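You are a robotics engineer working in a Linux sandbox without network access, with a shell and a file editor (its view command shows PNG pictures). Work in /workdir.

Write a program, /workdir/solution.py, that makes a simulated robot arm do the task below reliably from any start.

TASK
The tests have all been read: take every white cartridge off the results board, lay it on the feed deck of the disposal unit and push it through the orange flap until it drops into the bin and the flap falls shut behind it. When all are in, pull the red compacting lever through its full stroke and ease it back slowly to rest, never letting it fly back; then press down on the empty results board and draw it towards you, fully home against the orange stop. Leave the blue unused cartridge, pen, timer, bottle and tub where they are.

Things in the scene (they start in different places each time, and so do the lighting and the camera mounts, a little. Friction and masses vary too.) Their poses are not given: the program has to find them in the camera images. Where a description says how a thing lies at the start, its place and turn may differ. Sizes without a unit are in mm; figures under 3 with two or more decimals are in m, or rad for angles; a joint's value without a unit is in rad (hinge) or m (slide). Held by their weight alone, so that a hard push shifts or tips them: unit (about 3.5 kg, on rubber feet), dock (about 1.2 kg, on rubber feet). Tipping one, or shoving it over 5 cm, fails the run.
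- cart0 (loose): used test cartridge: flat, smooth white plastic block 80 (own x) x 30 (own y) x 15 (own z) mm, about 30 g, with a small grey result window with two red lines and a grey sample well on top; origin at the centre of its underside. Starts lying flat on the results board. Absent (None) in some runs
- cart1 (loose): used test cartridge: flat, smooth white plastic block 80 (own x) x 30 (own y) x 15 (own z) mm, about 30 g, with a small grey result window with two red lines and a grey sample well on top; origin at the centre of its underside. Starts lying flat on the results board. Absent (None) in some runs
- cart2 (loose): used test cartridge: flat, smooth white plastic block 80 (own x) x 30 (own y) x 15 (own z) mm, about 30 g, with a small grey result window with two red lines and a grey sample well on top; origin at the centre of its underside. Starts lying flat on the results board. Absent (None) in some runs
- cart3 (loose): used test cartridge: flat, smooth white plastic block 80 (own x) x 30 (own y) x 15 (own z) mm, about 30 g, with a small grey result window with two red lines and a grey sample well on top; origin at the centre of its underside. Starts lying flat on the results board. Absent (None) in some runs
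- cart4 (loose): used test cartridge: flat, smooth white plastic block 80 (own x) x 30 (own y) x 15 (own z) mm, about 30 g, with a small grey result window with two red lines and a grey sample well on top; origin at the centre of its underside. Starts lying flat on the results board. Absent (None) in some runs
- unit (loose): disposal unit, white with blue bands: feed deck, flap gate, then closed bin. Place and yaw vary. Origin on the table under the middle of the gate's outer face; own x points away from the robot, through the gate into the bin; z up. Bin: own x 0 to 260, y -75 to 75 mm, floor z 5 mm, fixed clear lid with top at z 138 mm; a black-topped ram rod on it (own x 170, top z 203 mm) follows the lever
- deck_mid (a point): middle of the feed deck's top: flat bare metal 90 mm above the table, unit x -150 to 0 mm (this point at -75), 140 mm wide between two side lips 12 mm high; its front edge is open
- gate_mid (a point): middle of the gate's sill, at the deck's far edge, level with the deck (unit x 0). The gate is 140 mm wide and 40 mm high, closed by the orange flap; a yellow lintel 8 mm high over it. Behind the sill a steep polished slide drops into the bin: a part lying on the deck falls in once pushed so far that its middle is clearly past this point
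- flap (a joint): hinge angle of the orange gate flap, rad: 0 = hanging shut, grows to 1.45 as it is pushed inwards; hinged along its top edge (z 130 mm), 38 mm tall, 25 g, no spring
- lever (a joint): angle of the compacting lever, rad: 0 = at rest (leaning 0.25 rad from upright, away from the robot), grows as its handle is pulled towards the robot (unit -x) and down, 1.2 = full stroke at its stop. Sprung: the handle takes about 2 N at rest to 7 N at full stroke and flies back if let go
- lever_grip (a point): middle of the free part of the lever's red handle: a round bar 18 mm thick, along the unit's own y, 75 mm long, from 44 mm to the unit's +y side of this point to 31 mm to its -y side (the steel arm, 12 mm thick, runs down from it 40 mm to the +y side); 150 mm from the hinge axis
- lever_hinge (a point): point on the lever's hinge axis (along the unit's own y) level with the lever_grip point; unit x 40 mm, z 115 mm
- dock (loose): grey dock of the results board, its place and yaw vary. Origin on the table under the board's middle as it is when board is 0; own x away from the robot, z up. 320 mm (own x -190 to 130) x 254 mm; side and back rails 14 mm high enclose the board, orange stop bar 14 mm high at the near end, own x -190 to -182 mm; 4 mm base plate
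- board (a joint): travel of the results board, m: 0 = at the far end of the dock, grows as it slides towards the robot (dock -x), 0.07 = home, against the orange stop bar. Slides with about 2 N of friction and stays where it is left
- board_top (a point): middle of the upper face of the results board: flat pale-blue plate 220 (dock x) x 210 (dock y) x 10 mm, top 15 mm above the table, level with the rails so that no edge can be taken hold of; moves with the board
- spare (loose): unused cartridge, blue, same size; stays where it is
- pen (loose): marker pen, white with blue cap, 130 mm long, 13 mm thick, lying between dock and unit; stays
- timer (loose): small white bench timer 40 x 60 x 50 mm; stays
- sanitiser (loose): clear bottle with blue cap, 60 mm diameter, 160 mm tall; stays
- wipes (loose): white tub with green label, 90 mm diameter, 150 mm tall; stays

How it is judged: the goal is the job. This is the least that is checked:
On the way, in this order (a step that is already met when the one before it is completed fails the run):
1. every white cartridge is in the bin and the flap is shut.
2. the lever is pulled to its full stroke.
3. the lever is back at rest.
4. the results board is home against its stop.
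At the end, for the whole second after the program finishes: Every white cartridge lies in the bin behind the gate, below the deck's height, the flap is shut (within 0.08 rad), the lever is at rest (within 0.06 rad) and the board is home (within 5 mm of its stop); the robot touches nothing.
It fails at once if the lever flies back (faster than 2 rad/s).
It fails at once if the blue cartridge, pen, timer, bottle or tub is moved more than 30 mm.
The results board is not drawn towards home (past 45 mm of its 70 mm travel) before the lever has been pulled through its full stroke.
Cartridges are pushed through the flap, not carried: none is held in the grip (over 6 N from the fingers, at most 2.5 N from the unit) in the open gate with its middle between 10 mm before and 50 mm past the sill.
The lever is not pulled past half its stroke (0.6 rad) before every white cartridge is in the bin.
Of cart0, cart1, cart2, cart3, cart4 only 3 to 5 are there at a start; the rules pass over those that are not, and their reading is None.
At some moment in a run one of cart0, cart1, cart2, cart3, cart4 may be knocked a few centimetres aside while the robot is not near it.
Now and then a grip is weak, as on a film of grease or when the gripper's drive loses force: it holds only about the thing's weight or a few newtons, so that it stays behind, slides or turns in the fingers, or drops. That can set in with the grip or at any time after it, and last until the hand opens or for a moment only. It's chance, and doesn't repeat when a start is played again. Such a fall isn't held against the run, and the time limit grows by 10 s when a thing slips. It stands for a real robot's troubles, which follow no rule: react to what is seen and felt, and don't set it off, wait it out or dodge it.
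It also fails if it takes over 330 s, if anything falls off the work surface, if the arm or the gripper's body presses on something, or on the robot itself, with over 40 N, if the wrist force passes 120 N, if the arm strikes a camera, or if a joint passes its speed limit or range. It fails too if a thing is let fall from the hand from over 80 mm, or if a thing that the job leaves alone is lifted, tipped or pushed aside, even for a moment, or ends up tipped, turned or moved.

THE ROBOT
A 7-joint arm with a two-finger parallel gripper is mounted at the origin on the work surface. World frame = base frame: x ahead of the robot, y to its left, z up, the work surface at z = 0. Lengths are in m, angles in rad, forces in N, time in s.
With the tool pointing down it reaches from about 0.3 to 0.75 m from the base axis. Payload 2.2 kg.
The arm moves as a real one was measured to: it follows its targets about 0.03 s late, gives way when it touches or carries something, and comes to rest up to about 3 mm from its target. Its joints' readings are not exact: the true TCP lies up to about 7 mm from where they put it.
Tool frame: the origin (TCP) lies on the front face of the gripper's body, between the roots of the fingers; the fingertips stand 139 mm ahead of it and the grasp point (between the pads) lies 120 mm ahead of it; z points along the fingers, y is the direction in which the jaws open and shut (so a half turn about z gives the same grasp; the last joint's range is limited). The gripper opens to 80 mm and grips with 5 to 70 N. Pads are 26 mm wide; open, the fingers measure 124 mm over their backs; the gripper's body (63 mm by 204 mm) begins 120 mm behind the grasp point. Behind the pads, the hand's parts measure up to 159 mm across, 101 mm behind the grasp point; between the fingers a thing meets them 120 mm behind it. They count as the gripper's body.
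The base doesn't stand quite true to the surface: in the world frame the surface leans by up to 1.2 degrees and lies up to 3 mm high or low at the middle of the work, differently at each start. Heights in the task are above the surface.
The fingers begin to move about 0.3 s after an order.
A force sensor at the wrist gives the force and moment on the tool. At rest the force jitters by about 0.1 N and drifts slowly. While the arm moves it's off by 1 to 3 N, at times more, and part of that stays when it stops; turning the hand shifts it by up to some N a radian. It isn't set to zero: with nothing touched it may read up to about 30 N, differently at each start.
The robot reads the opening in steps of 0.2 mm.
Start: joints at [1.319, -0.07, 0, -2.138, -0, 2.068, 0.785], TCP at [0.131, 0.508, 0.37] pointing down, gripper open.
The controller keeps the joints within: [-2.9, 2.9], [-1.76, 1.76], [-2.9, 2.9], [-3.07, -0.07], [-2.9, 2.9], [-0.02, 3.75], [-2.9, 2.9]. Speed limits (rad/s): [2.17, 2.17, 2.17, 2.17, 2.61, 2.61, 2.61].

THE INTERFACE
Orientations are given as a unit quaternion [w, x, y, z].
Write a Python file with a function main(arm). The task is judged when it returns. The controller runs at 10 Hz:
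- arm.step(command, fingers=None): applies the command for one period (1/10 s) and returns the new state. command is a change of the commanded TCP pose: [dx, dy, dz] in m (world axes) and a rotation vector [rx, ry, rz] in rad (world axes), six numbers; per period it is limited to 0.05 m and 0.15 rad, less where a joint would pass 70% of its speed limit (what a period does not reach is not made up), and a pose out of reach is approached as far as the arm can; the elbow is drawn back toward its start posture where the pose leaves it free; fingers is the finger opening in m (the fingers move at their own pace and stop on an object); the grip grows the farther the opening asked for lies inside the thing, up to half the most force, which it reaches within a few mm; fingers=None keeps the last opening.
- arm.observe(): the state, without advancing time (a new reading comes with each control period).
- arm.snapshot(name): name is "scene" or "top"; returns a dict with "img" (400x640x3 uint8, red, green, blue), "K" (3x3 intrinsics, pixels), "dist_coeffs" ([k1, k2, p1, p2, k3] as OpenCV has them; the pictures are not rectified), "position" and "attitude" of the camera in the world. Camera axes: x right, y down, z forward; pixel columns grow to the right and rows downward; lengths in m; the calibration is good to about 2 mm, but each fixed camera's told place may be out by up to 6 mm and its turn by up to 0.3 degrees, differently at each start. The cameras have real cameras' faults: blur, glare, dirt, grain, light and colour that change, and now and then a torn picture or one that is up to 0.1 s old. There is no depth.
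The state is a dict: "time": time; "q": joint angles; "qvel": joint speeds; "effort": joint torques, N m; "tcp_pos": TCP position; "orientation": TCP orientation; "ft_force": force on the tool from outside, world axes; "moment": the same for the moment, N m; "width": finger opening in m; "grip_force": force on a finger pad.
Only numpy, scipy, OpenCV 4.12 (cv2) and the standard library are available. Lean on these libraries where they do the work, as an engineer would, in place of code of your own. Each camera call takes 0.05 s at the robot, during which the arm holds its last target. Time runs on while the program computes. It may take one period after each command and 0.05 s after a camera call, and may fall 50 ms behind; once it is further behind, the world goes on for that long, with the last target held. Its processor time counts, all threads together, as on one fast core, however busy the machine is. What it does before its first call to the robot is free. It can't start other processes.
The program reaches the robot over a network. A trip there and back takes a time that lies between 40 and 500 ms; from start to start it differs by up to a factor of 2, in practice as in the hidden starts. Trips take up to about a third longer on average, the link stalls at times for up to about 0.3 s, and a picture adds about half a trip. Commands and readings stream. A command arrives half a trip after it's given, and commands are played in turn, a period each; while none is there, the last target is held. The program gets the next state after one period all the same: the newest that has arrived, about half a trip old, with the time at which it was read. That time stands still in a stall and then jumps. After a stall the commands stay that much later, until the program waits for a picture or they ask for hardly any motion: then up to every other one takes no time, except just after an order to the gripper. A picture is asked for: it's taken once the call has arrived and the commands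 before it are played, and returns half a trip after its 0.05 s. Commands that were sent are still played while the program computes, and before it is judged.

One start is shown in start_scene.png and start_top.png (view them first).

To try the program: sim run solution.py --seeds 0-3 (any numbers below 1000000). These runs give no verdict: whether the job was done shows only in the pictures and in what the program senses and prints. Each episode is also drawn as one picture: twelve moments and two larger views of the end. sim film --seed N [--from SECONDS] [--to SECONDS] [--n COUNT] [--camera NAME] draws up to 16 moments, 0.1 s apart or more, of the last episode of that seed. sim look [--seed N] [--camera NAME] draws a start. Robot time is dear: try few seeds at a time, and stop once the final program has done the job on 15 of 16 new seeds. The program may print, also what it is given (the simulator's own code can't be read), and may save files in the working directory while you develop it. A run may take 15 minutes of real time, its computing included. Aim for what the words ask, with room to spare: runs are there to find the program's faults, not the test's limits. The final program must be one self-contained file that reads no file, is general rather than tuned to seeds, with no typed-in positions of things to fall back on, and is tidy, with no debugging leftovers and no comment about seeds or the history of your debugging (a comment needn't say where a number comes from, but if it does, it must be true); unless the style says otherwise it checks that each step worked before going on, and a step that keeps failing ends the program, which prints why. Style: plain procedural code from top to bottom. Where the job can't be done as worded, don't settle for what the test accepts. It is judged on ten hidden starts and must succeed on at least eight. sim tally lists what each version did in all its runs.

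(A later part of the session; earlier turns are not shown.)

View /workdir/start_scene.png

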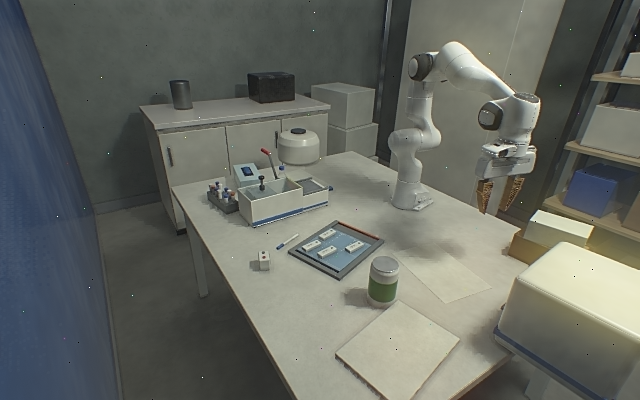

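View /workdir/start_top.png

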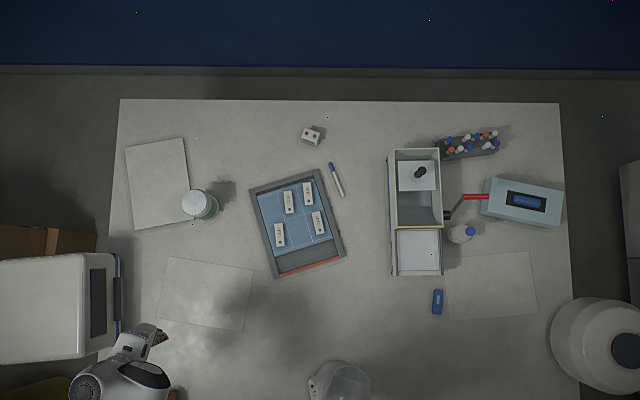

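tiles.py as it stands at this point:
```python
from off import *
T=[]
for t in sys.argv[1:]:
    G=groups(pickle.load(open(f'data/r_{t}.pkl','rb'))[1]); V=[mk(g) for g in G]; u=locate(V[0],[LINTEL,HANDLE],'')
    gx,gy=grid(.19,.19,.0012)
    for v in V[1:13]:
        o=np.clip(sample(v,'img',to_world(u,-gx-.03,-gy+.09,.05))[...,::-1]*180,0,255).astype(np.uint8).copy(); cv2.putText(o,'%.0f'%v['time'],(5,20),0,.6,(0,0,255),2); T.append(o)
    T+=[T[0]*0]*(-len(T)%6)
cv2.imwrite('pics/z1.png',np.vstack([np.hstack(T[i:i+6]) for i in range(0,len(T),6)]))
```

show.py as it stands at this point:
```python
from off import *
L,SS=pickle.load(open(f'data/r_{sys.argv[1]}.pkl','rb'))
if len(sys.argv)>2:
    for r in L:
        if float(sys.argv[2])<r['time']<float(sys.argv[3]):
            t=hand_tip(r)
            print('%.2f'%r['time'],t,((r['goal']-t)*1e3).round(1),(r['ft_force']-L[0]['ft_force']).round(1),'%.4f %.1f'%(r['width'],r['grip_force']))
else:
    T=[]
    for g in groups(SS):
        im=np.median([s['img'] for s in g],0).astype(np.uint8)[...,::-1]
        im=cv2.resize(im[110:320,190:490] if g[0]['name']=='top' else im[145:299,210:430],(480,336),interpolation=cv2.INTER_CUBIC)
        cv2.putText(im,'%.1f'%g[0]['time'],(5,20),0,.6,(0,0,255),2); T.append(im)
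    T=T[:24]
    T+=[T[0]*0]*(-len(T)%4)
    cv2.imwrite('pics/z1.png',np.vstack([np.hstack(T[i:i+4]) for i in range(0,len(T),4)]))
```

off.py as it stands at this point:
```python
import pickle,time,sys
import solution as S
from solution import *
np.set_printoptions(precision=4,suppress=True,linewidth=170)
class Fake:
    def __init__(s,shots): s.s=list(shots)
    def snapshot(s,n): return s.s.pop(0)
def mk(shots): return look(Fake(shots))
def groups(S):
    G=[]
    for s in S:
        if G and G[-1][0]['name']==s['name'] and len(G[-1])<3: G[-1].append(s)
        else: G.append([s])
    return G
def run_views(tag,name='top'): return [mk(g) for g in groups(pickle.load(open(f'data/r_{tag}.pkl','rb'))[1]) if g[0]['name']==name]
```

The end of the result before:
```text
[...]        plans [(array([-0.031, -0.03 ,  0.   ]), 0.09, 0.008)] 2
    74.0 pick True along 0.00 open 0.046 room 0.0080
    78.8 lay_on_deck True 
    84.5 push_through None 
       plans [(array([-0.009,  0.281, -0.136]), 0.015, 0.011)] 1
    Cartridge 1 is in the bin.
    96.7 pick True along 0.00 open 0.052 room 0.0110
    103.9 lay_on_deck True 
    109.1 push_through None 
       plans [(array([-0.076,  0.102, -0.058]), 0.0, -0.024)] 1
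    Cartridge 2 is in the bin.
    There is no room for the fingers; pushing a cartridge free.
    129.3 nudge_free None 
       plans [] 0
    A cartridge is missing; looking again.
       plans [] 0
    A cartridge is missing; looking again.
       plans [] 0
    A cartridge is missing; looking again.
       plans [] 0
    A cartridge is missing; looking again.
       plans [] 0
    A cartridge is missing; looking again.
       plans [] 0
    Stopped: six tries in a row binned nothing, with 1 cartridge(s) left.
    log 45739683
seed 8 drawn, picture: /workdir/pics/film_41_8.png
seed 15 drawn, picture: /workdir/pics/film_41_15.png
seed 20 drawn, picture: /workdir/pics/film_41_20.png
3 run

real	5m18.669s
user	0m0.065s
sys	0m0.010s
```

```bash
cd /workdir; sed -i 's/V\[1:13\]/V[-9:-3]/' tiles.py; python3 tiles.py 74802153 45739683; for t in 74802153 45739683; do cp data/r_$t.pkl data/r_n$t.pkl; done; sed -i "s/p.map(job,\[.*\],1)/p.map(job,[('n74802153',(-2,)),('n45739683',(-2,))],1)/" v12.py; python3 v12.py; python3 show.py 45739683 124 130 | awk 'NR%4==0'
```

View /workdir/pics/z1.png

```text
n74802153 -2
    0 up [-0.17  0.11 -0.08] q 0.08 (d 0.08 p 0.09) min d -0.06 p -0.05 std 0.097/0.078  Q -0.02
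    0 up [ 0.11  0.19 -0.55] q 0.07 (d 0.07 p 0.08) min d -0.03 p -0.03 std 0.237/0.082  Q -0.16
    0 dn [-0.15  0.11 -0.16] q 0.09 (d 0.09 p 0.10) min d -0.09 p -0.02 std 0.075/0.097  Q 0.02
    0 sd [-0.17  0.1  -0.96] q 0.07 (d 0.08 p 0.06) min d 0.03 p 0.01 std 0.123/0.132  Q -0.05
n45739683 -2
    0 up [ 0.06 -0.09  1.14] q 0.13 (d 0.09 p 0.18) min d -0.12 p -0.32 std 0.315/0.102  Q -0.19
    0 up [0.13 0.18 1.51] q 0.08 (d 0.06 p 0.09) min d -0.01 p 0.00 std 0.291/0.067  Q -0.21
    0 up [ 0.17  0.24 -0.08] q 0.08 (d 0.06 p 0.10) min d 0.01 p 0.01 std 0.302/0.116  Q -0.22
    0 sd [ 0.08 -0.09  0.59] q 0.10 (d 0.07 p 0.16) min d 0.03 p 0.08 std 0.206/0.063  Q -0.10

124.37 [ 0.4916 -0.1031  0.0286] [ 7.2 -1.4 -0.8] [-0.2 -0.1 -0. ] 0.0101 0.0
124.76 [ 0.5065 -0.1039  0.0285] [ 4.5 -1.3 -0.7] [-0.   0.  -0.2] 0.0101 0.0
125.17 [ 0.5139 -0.1043  0.0285] [ 0.1 -1.1 -1.7] [-0.  -0.1 -0.3] 0.0101 0.0
125.57 [ 0.5131 -0.104   0.0198] [ 0.9 -1.4 -8.2] [ 0.1  0.2 -0. ] 0.0101 0.0
125.97 [ 0.5134 -0.1041  0.0082] [-0.3 -1.2 -0.4] [-0.1 -0.1 -0. ] 0.0101 0.0
126.38 [ 0.5104 -0.1042  0.0073] [-4.8 -0.7  0.5] [ 0.1  0.1 -0.2] 0.0101 0.0
126.77 [ 0.4994 -0.1033  0.0076] [-7.3 -0.8  0.2] [ 0.4  0.  -0.2] 0.0101 0.0
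127.17 [ 0.4833 -0.1022  0.0076] [-8.6 -0.9  0.2] [-0.  -0.4 -0.1] 0.0101 0.0
127.58 [ 0.4646 -0.1013  0.0076] [-8.1 -0.8  0.2] [-0.4 -0.4 -1. ] 0.0101 0.0
127.97 [ 0.4477 -0.1003  0.0077] [-7.  -0.8  0.1] [ 0.1 -0.1  0.1] 0.0101 0.0
128.37 [ 0.4345 -0.0996  0.0077] [-4.5 -0.9  0.1] [-0.  -0.2 -0.3] 0.0101 0.0
128.77 [ 0.4276 -0.0992  0.0078] [-1.4 -1.1  0. ] [-0.  -0.2 -0.1] 0.0101 0.0
129.18 [ 0.4269 -0.0991  0.0078] [ 2.2 -0.7  0. ] [-0.  -0.1 -0.2] 0.0101 0.0
129.57 [ 0.4329 -0.0995  0.0125] [-1.   0.  26.4] [-0.3 -0.8 -2. ] 0.0101 0.0
129.97 [ 0.434  -0.0995  0.0949] [-2.1  0.1 46.5] [ 0.2 -0.4 -0.2] 0.0101 0.0
```

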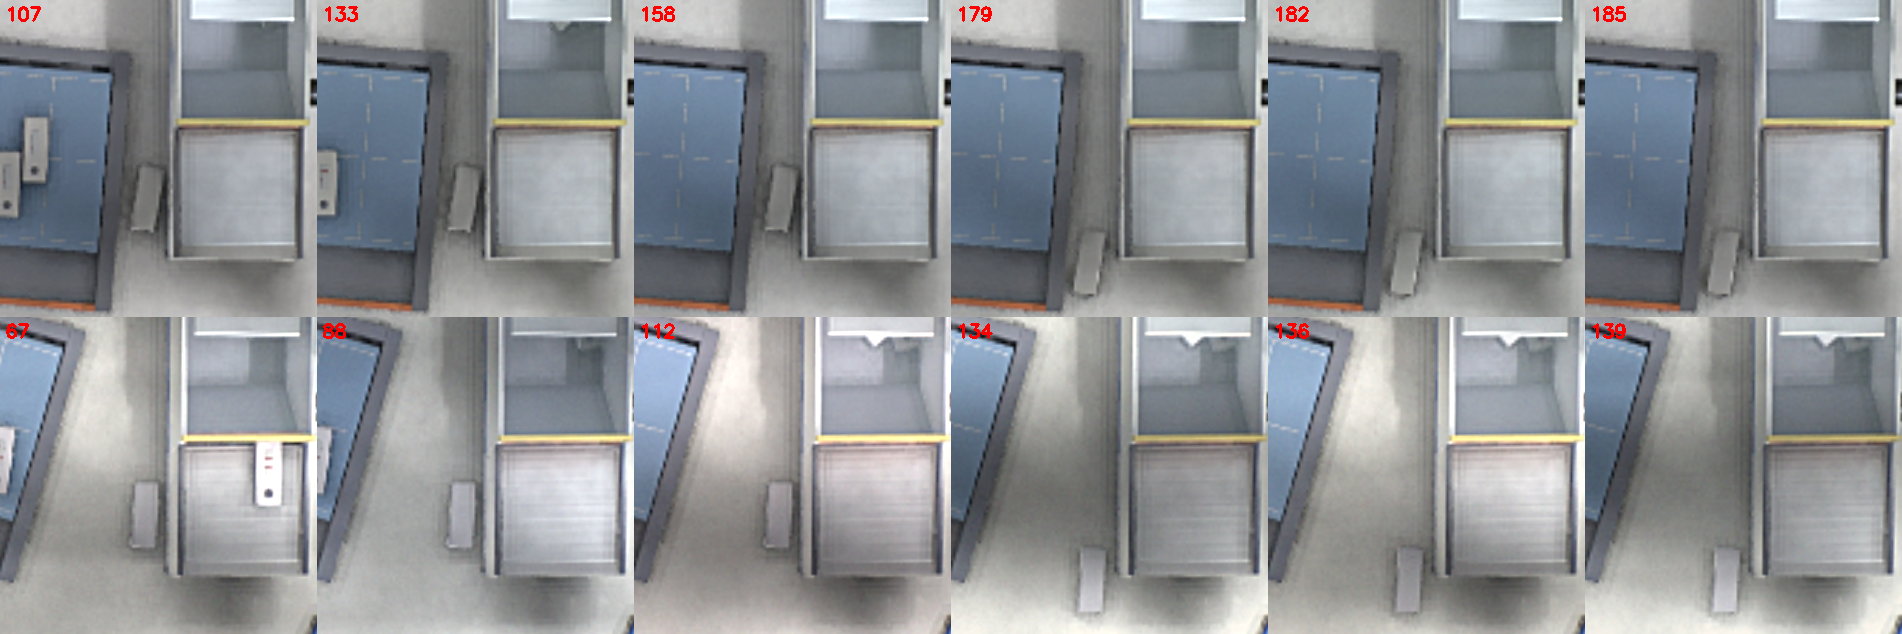

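```bash
cd /workdir; cat > v13.py <<'E'
from off import *
from multiprocessing import Pool
_e=S.edge_contrasts
def edge_contrasts(view, patch, pose, reach, cell):
    colour, px, py, pz, length, width = patch
    if colour!='change': return _e(view,patch,pose,reach,cell)
    rim = 0.006
    x, y = grid(length / 2 + rim, width / 2 + rim, cell)
    gx, gy = grid(round(reach[0] / cell) * cell + x.max(), round(reach[1] / cell) * cell + y.max(), cell)
    plan = sample(view, colour, to_world(pose, gx + px, gy + py, pz))
    sx,sy=np.abs(np.gradient(plan,cell/rim)); maps=[]
    for across, along, depth, span,sg in ((x, y, length, width,1), (-x, y, length, width,1),(y, x, width, length,-1), (-y, x, width, length,-1)):
        k = box(across - depth / 2, along, rim, span-rim, cell)
        maps.append(cv2.matchTemplate(np.float32(sg*(sx-sy)), np.float32(k/k.sum()), cv2.TM_CCORR))
    return maps
S.edge_contrasts=edge_contrasts
def job(a):
    t,idx=a; V=run_views(t); u=locate(V[0],[LINTEL,HANDLE],''); k=locate(V[0],[STOP,DOCK],''); out=''
    for i in idx:
        v=V[i]; out+=f'{t} {i}\n'
        ends = np.array([k[:2] + 0.24, k[:2] - 0.27, unit_blocks(u)[0][0][:2] - (0.18, 0.1)])
        bench = (np.r_[(ends.min(axis=0) + ends.max(axis=0)) / 2, 0.0], *np.ptp(ends, axis=0))
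        for floor,area in ((.09,(unit_blocks(u)[0][0],.15,.114)),(0,bench)):
            c=v['dark']-V[1 if floor else 0]['dark']; w=dict(v,change=c); v=dict(v,change=v['dark'])
            for n,pp in (('dn',[('change',0,0,floor+.015,.08,.03)]),):
                for p,s in search(w,pp,area,.03,() if floor else unit_blocks(u)+[dock_block(k),(to_world(u, 0.075, -0.1, u[2]), 0.45, 0.2)]):
                    pl=outline_score(v,pp,p,(0,0),.001).item()
                    out+='    %s %s %s (d %.2f p %.2f) min d %.2f p %.2f\n'%(floor,n,np.round(np.r_[to_local(u,p),fold(p[2])],3),s,pl,np.min(edge_contrasts(w,pp[0],p,(0,0),.001)),np.min(edge_contrasts(v,pp[0],p,(0,0),.001)))
    return out
with Pool(4) as p:
    print(''.join(p.map(job,[('n74802153',(-2,)),('n45739683',(-2,)),('m57085826',(2,5,7,10)),('m88787438',(3,7)),('m45739683',(3,6,7)),('k57085826',(3,)),('k61027308',(3,)),('k99026303',(4,)),('k64172872',(4,)),('98577215',(4,)),('71415391',(6,))],1)))
E
python3 v13.py
```

```text
n74802153 -2
    0 dn [-0.151  0.114 -0.098] (d 0.14 p 0.13) min d 0.08 p 0.04
    0 dn [-0.096  0.083 -0.096] (d 0.05 p 0.03) min d -0.02 p -0.17
    0 dn [-0.165  0.059 -1.551] (d 0.07 p 0.07) min d -0.02 p -0.04
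    0 dn [-0.148  0.144 -0.116] (d 0.05 p 0.05) min d -0.04 p -0.03
    0 dn [-0.094  0.138 -1.533] (d 0.05 p 0.00) min d -0.04 p -0.04
    0 dn [-0.192 -0.061 -0.1  ] (d 0.04 p 0.04) min d -0.01 p -0.01
    0 dn [0.059 0.125 1.569] (d 0.04 p 0.01) min d -0.03 p -0.10
    0 dn [0.128 0.294 0.04 ] (d 0.04 p 0.03) min d -0.06 p -0.10
n45739683 -2
    0.09 dn [-0.137  0.035 -1.571] (d 0.04 p 0.07) min d -0.01 p -0.06
    0.09 dn [-0.005 -0.034  1.493] (d 0.04 p 0.10) min d -0.08 p -0.34
    0.09 dn [-0.112 -0.048  0.018] (d 0.03 p 0.05) min d -0.02 p -0.05
    0 dn [-0.152  0.105 -0.06 ] (d 0.13 p 0.12) min d 0.09 p 0.04
    0 dn [-0.166  0.052 -1.571] (d 0.06 p 0.05) min d -0.01 p -0.02
    0 dn [0.001 0.531 1.533] (d 0.06 p 0.04) min d 0.01 p -0.00
    0 dn [-0.19  -0.015 -0.158] (d 0.04 p 0.04) min d -0.04 p -0.05
    0 dn [-0.172  0.162  1.373] (d 0.03 p 0.04) min d -0.02 p -0.02
    0 dn [-0.07   0.103 -0.02 ] (d 0.04 p 0.01) min d -0.00 p -0.01
    0 dn [-0.027  0.159 -1.569] (d 0.03 p 0.01) min d -0.02 p -0.01
    0 dn [-0.074  0.158 -1.551] (d 0.03 p 0.01) min d -0.02 p -0.00
m57085826 2
    0 dn [-0.088  0.142 -1.571] (d 0.25 p 0.25) min d 0.18 p 0.18
    0 dn [-0.116  0.145  1.513] (d 0.06 p 0.05) min d 0.02 p 0.01
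    0 dn [-0.073  0.085 -0.038] (d 0.04 p 0.07) min d 0.00 p -0.12
    0 dn [ 0.217  0.297 -0.216] (d 0.04 p 0.00) min d -0.01 p -0.09
    0 dn [-0.159  0.016  1.354] (d 0.03 p 0.03) min d -0.04 p -0.01
m57085826 5
    0.09 dn [-0.133  0.051 -1.356] (d 0.06 p 0.07) min d -0.03 p -0.13
    0.09 dn [-0.092  0.06   1.569] (d 0.03 p 0.02) min d -0.01 p -0.13
    0 dn [-0.147  0.095  0.355] (d 0.30 p 0.31) min d 0.19 p 0.20
    0 dn [-0.077  0.142 -1.374] (d 0.30 p 0.29) min d 0.19 p 0.20
    0 dn [-0.164  0.034 -1.433] (d 0.07 p 0.08) min d -0.02 p -0.04
    0 dn [-0.13   0.131  0.255] (d 0.06 p 0.06) min d -0.07 p -0.05
    0 dn [-0.07   0.085 -0.06 ] (d 0.05 p 0.08) min d 0.01 p -0.16
    0 dn [-0.221  0.068  0.473] (d 0.03 p 0.03) min d 0.01 p -0.00
    0 dn [-0.134  0.166  0.098] (d 0.03 p 0.03) min d -0.03 p -0.03
    0 dn [-0.074  0.223  1.533] (d 0.04 p 0.03) min d -0.01 p -0.01
m57085826 7
    0.09 dn [-0.141  0.048  1.533] (d 0.07 p 0.06) min d -0.01 p -0.16
    0 dn [-0.148  0.095  0.353] (d 0.27 p 0.28) min d 0.13 p 0.14
    0 dn [-0.164  0.035 -1.433] (d 0.06 p 0.08) min d -0.03 p -0.02
    0 dn [-0.11   0.074  0.295] (d 0.06 p 0.08) min d -0.03 p -0.11
    0 dn [-0.22   0.067  0.433] (d 0.03 p 0.03) min d -0.01 p -0.00
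    0 dn [-0.125  0.156 -1.493] (d 0.04 p 0.03) min d 0.00 p -0.00
m57085826 10
    0 dn [-0.15   0.094  0.765] (d 0.29 p 0.30) min d 0.22 p 0.22
    0 dn [-0.213  0.046  0.667] (d 0.04 p 0.03) min d -0.01 p -0.01
    0 dn [-0.152  0.043  1.414] (d 0.04 p 0.01) min d 0.01 p -0.06
    0 dn [-0.17   0.148 -0.727] (d 0.04 p 0.02) min d -0.02 p -0.02
    0 dn [-0.198  0.125 -0.984] (d 0.03 p 0.02) min d -0.01 p -0.01
m88787438 3
    0.09 dn [-0.031 -0.031 -0.08 ] (d 0.19 p 0.27) min d 0.10 p 0.07
    0.09 dn [-0.037 -0.004 -0.038] (d 0.06 p 0.09) min d -0.01 p -0.06
    0.09 dn [-0.111 -0.034 -0.04 ] (d 0.03 p 0.09) min d -0.01 p -0.06
    0 dn [ 0.117  0.157 -0.118] (d 0.20 p 0.09) min d 0.02 p -0.02
    0 dn [-0.101  0.1    0.118] (d 0.17 p 0.18) min d 0.15 p 0.13
    0 dn [ 0.11   0.186 -0.136] (d 0.08 p 0.03) min d -0.01 p -0.12
    0 dn [0.08  0.104 1.453] (d 0.04 p 0.11) min d -0.02 p -0.08
m88787438 7
    0 dn [-0.105  0.108  0.353] (d 0.23 p 0.26) min d 0.16 p 0.20
    0 dn [0.005 0.133 1.453] (d 0.03 p 0.01) min d -0.02 p -0.09
    0 dn [0.189 0.105 1.533] (d 0.03 p 0.04) min d -0.01 p -0.09
    0 dn [-0.119  0.128  0.493] (d 0.03 p 0.04) min d -0.00 p -0.04
m45739683 3
    0.09 dn [-0.036 -0.03   0.   ] (d 0.34 p 0.22) min d 0.10 p 0.03
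    0.09 dn [-0.01   0.027 -1.571] (d 0.10 p 0.14) min d -0.02 p -0.03
    0.09 dn [-0.112 -0.038  0.158] (d 0.05 p 0.04) min d -0.01 p -0.05
    0.09 dn [-0.035  0.027  1.533] (d 0.05 p 0.08) min d 0.00 p -0.02
    0.09 dn [-0.137  0.034  1.533] (d 0.03 p 0.07) min d -0.00 p -0.06
    0 dn [-0.137  0.137 -1.393] (d 0.06 p 0.03) min d 0.02 p -0.02
    0 dn [-0.111  0.076  0.136] (d 0.06 p 0.04) min d -0.01 p -0.11
    0 dn [-0.063  0.133  0.038] (d 0.06 p 0.02) min d -0.02 p -0.01
    0 dn [0.006 0.531 1.553] (d 0.05 p 0.03) min d 0.01 p -0.01
    0 dn [ 0.168  0.228 -0.215] (d 0.04 p 0.02) min d -0.03 p -0.16
    0 dn [-0.191 -0.007 -0.04 ] (d 0.04 p 0.04) min d -0.03 p -0.04
    0 dn [-0.11   0.207  1.12 ] (d 0.03 p 0.01) min d 0.00 p -0.01
    0 dn [-0.016  0.159 -1.553] (d 0.03 p 0.01) min d -0.02 p -0.02
m45739683 6
    0.09 dn [-0.036 -0.055 -0.118] (d 0.06 p 0.10) min d -0.00 p -0.04
    0.09 dn [-0.037  0.056  0.136] (d 0.04 p 0.07) min d -0.03 p -0.06
    0 dn [-0.138  0.136 -1.373] (d 0.06 p 0.03) min d 0.01 p -0.03
    0 dn [-0.111  0.075  0.078] (d 0.06 p 0.04) min d -0.02 p -0.10
    0 dn [-0.072  0.133  0.038] (d 0.06 p 0.02) min d 0.00 p -0.01
    0 dn [-0.076  0.103 -0.002] (d 0.05 p 0.02) min d 0.00 p -0.01
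    0 dn [-0.191 -0.013 -0.138] (d 0.05 p 0.04) min d -0.04 p -0.05
    0 dn [0.008 0.531 1.473] (d 0.04 p 0.03) min d 0.01 p -0.02
    0 dn [-0.188 -0.08  -0.02 ] (d 0.03 p 0.05) min d 0.00 p -0.04
    0 dn [-0.106  0.206  1.218] (d 0.04 p 0.01) min d 0.01 p -0.01
m45739683 7
    0 dn [-0.113  0.076  0.136] (d 0.07 p 0.04) min d 0.01 p -0.13
    0 dn [-0.136  0.138 -1.473] (d 0.06 p 0.03) min d 0.02 p -0.00
    0 dn [-0.082  0.133  0.096] (d 0.05 p 0.02) min d -0.02 p -0.03
    0 dn [0.009 0.531 1.473] (d 0.04 p 0.03) min d 0.00 p -0.02
    0 dn [-0.19  -0.015 -0.158] (d 0.04 p 0.04) min d -0.04 p -0.05
    0 dn [ 0.169  0.231 -0.156] (d 0.03 p 0.01) min d -0.02 p -0.16
    0 dn [ 0.015  0.158 -1.473] (d 0.03 p 0.02) min d 0.02 p 0.00
    0 dn [-0.19   0.061  0.04 ] (d 0.03 p 0.01) min d -0.02 p -0.02
k57085826 3
    0.09 dn [-0.068  0.029  0.335] (d 0.54 p 0.54) min d 0.47 p 0.47
    0.09 dn [-0.122  0.046 -1.453] (d 0.05 p 0.05) min d -0.05 p -0.05
    0.09 dn [-0.074 -0.004  0.096] (d 0.06 p 0.04) min d 0.02 p -0.00
    0.09 dn [-0.014  0.049 -1.453] (d 0.03 p 0.06) min d -0.02 p -0.10
    0 dn [-0.113  0.119 -1.394] (d 0.13 p 0.12) min d -0.13 p -0.14
    0 dn [-0.055  0.077 -1.238] (d 0.04 p 0.04) min d -0.03 p -0.10
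    0 dn [-0.165  0.155 -0.236] (d 0.04 p 0.02) min d -0.01 p -0.00
    0 dn [-0.166  0.116  0.296] (d 0.03 p 0.03) min d 0.01 p 0.00
    0 dn [-0.059  0.13   0.195] (d 0.03 p 0.02) min d -0.01 p -0.01
    0 dn [ 0.216  0.294 -0.276] (d 0.03 p 0.00) min d -0.01 p -0.07
k61027308 3
    0.09 dn [-0.029 -0.031 -0.06 ] (d 0.24 p 0.27) min d 0.17 p 0.13
    0.09 dn [-0.029 -0.001  0.   ] (d 0.05 p 0.06) min d -0.10 p -0.16
    0.09 dn [-0.108 -0.034  0.   ] (d 0.04 p 0.07) min d -0.00 p -0.04
    0 dn [-0.003  0.232 -0.531] (d 0.35 p 0.36) min d 0.25 p 0.24
    0 dn [-0.067  0.186 -0.236] (d 0.31 p 0.30) min d 0.22 p 0.21
    0 dn [-0.06   0.238  1.098] (d 0.07 p 0.08) min d -0.01 p -0.02
    0 dn [-0.019  0.206 -0.391] (d 0.05 p 0.05) min d -0.07 p -0.07
    0 dn [-0.146  0.193 -0.178] (d 0.04 p 0.04) min d 0.00 p -0.00
    0 dn [ 0.01   0.253 -0.689] (d 0.04 p 0.05) min d -0.04 p -0.03
    0 dn [0.107 0.496 0.984] (d 0.03 p 0.00) min d -0.01 p -0.05
k99026303 4
    0.09 dn [-0.096  0.024  0.667] (d 0.26 p 0.27) min d 0.22 p 0.21
    0.09 dn [-0.08   0.     0.707] (d 0.04 p 0.03) min d 0.00 p -0.00
    0 dn [-0.18   0.141  0.785] (d 0.21 p 0.21) min d 0.10 p 0.09
    0 dn [-0.166  0.119  0.587] (d 0.04 p 0.03) min d -0.00 p -0.00
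    0 dn [ 0.134  0.274 -0.451] (d 0.03 p 0.00) min d -0.02 p -0.05
    0 dn [-0.242  0.088  0.747] (d 0.03 p 0.03) min d -0.01 p -0.00
    0 dn [-0.175  0.419 -1.551] (d 0.03 p 0.01) min d 0.00 p -0.08
k64172872 4
    0.09 dn [-0.094  0.021  0.765] (d 0.09 p 0.09) min d 0.06 p 0.04
    0 dn [0.163 0.266 1.471] (d 0.05 p 0.03) min d -0.06 p -0.13
    0 dn [0.193 0.264 1.414] (d 0.03 p 0.02) min d -0.04 p -0.04
    0 dn [0.042 0.078 0.236] (d 0.03 p 0.03) min d -0.01 p -0.01
98577215 4
    0 dn [-0.12   0.619 -0.629] (d 0.06 p 0.05) min d 0.00 p 0.01
    0 dn [-0.02   0.08  -0.138] (d 0.04 p 0.04) min d -0.10 p -0.18
    0 dn [0.147 0.452 0.04 ] (d 0.03 p 0.03) min d -0.00 p -0.01
    0 dn [-0.021  0.632 -0.156] (d 0.03 p 0.06) min d -0.00 p 0.02
    0 dn [0.124 0.35  0.02 ] (d 0.03 p 0.04) min d -0.07 p -0.16
    0 dn [-0.108  0.551  1.493] (d 0.04 p 0.05) min d -0.02 p -0.07
    0 dn [ 0.107  0.493 -1.533] (d 0.03 p 0.02) min d -0.12 p -0.17
    0 dn [-0.054  0.535 -1.553] (d 0.03 p 0.04) min d -0.02 p -0.06
71415391 6
    0 dn [ 0.135  0.437 -1.198] (d 0.03 p 0.00) min d -0.02 p -0.09
    0 dn [0.077 0.761 0.156] (d 0.04 p 0.10) min d -0.01 p -0.05
    0 dn [ 0.09   0.422 -1.236] (d 0.03 p 0.00) min d -0.02 p -0.10
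```

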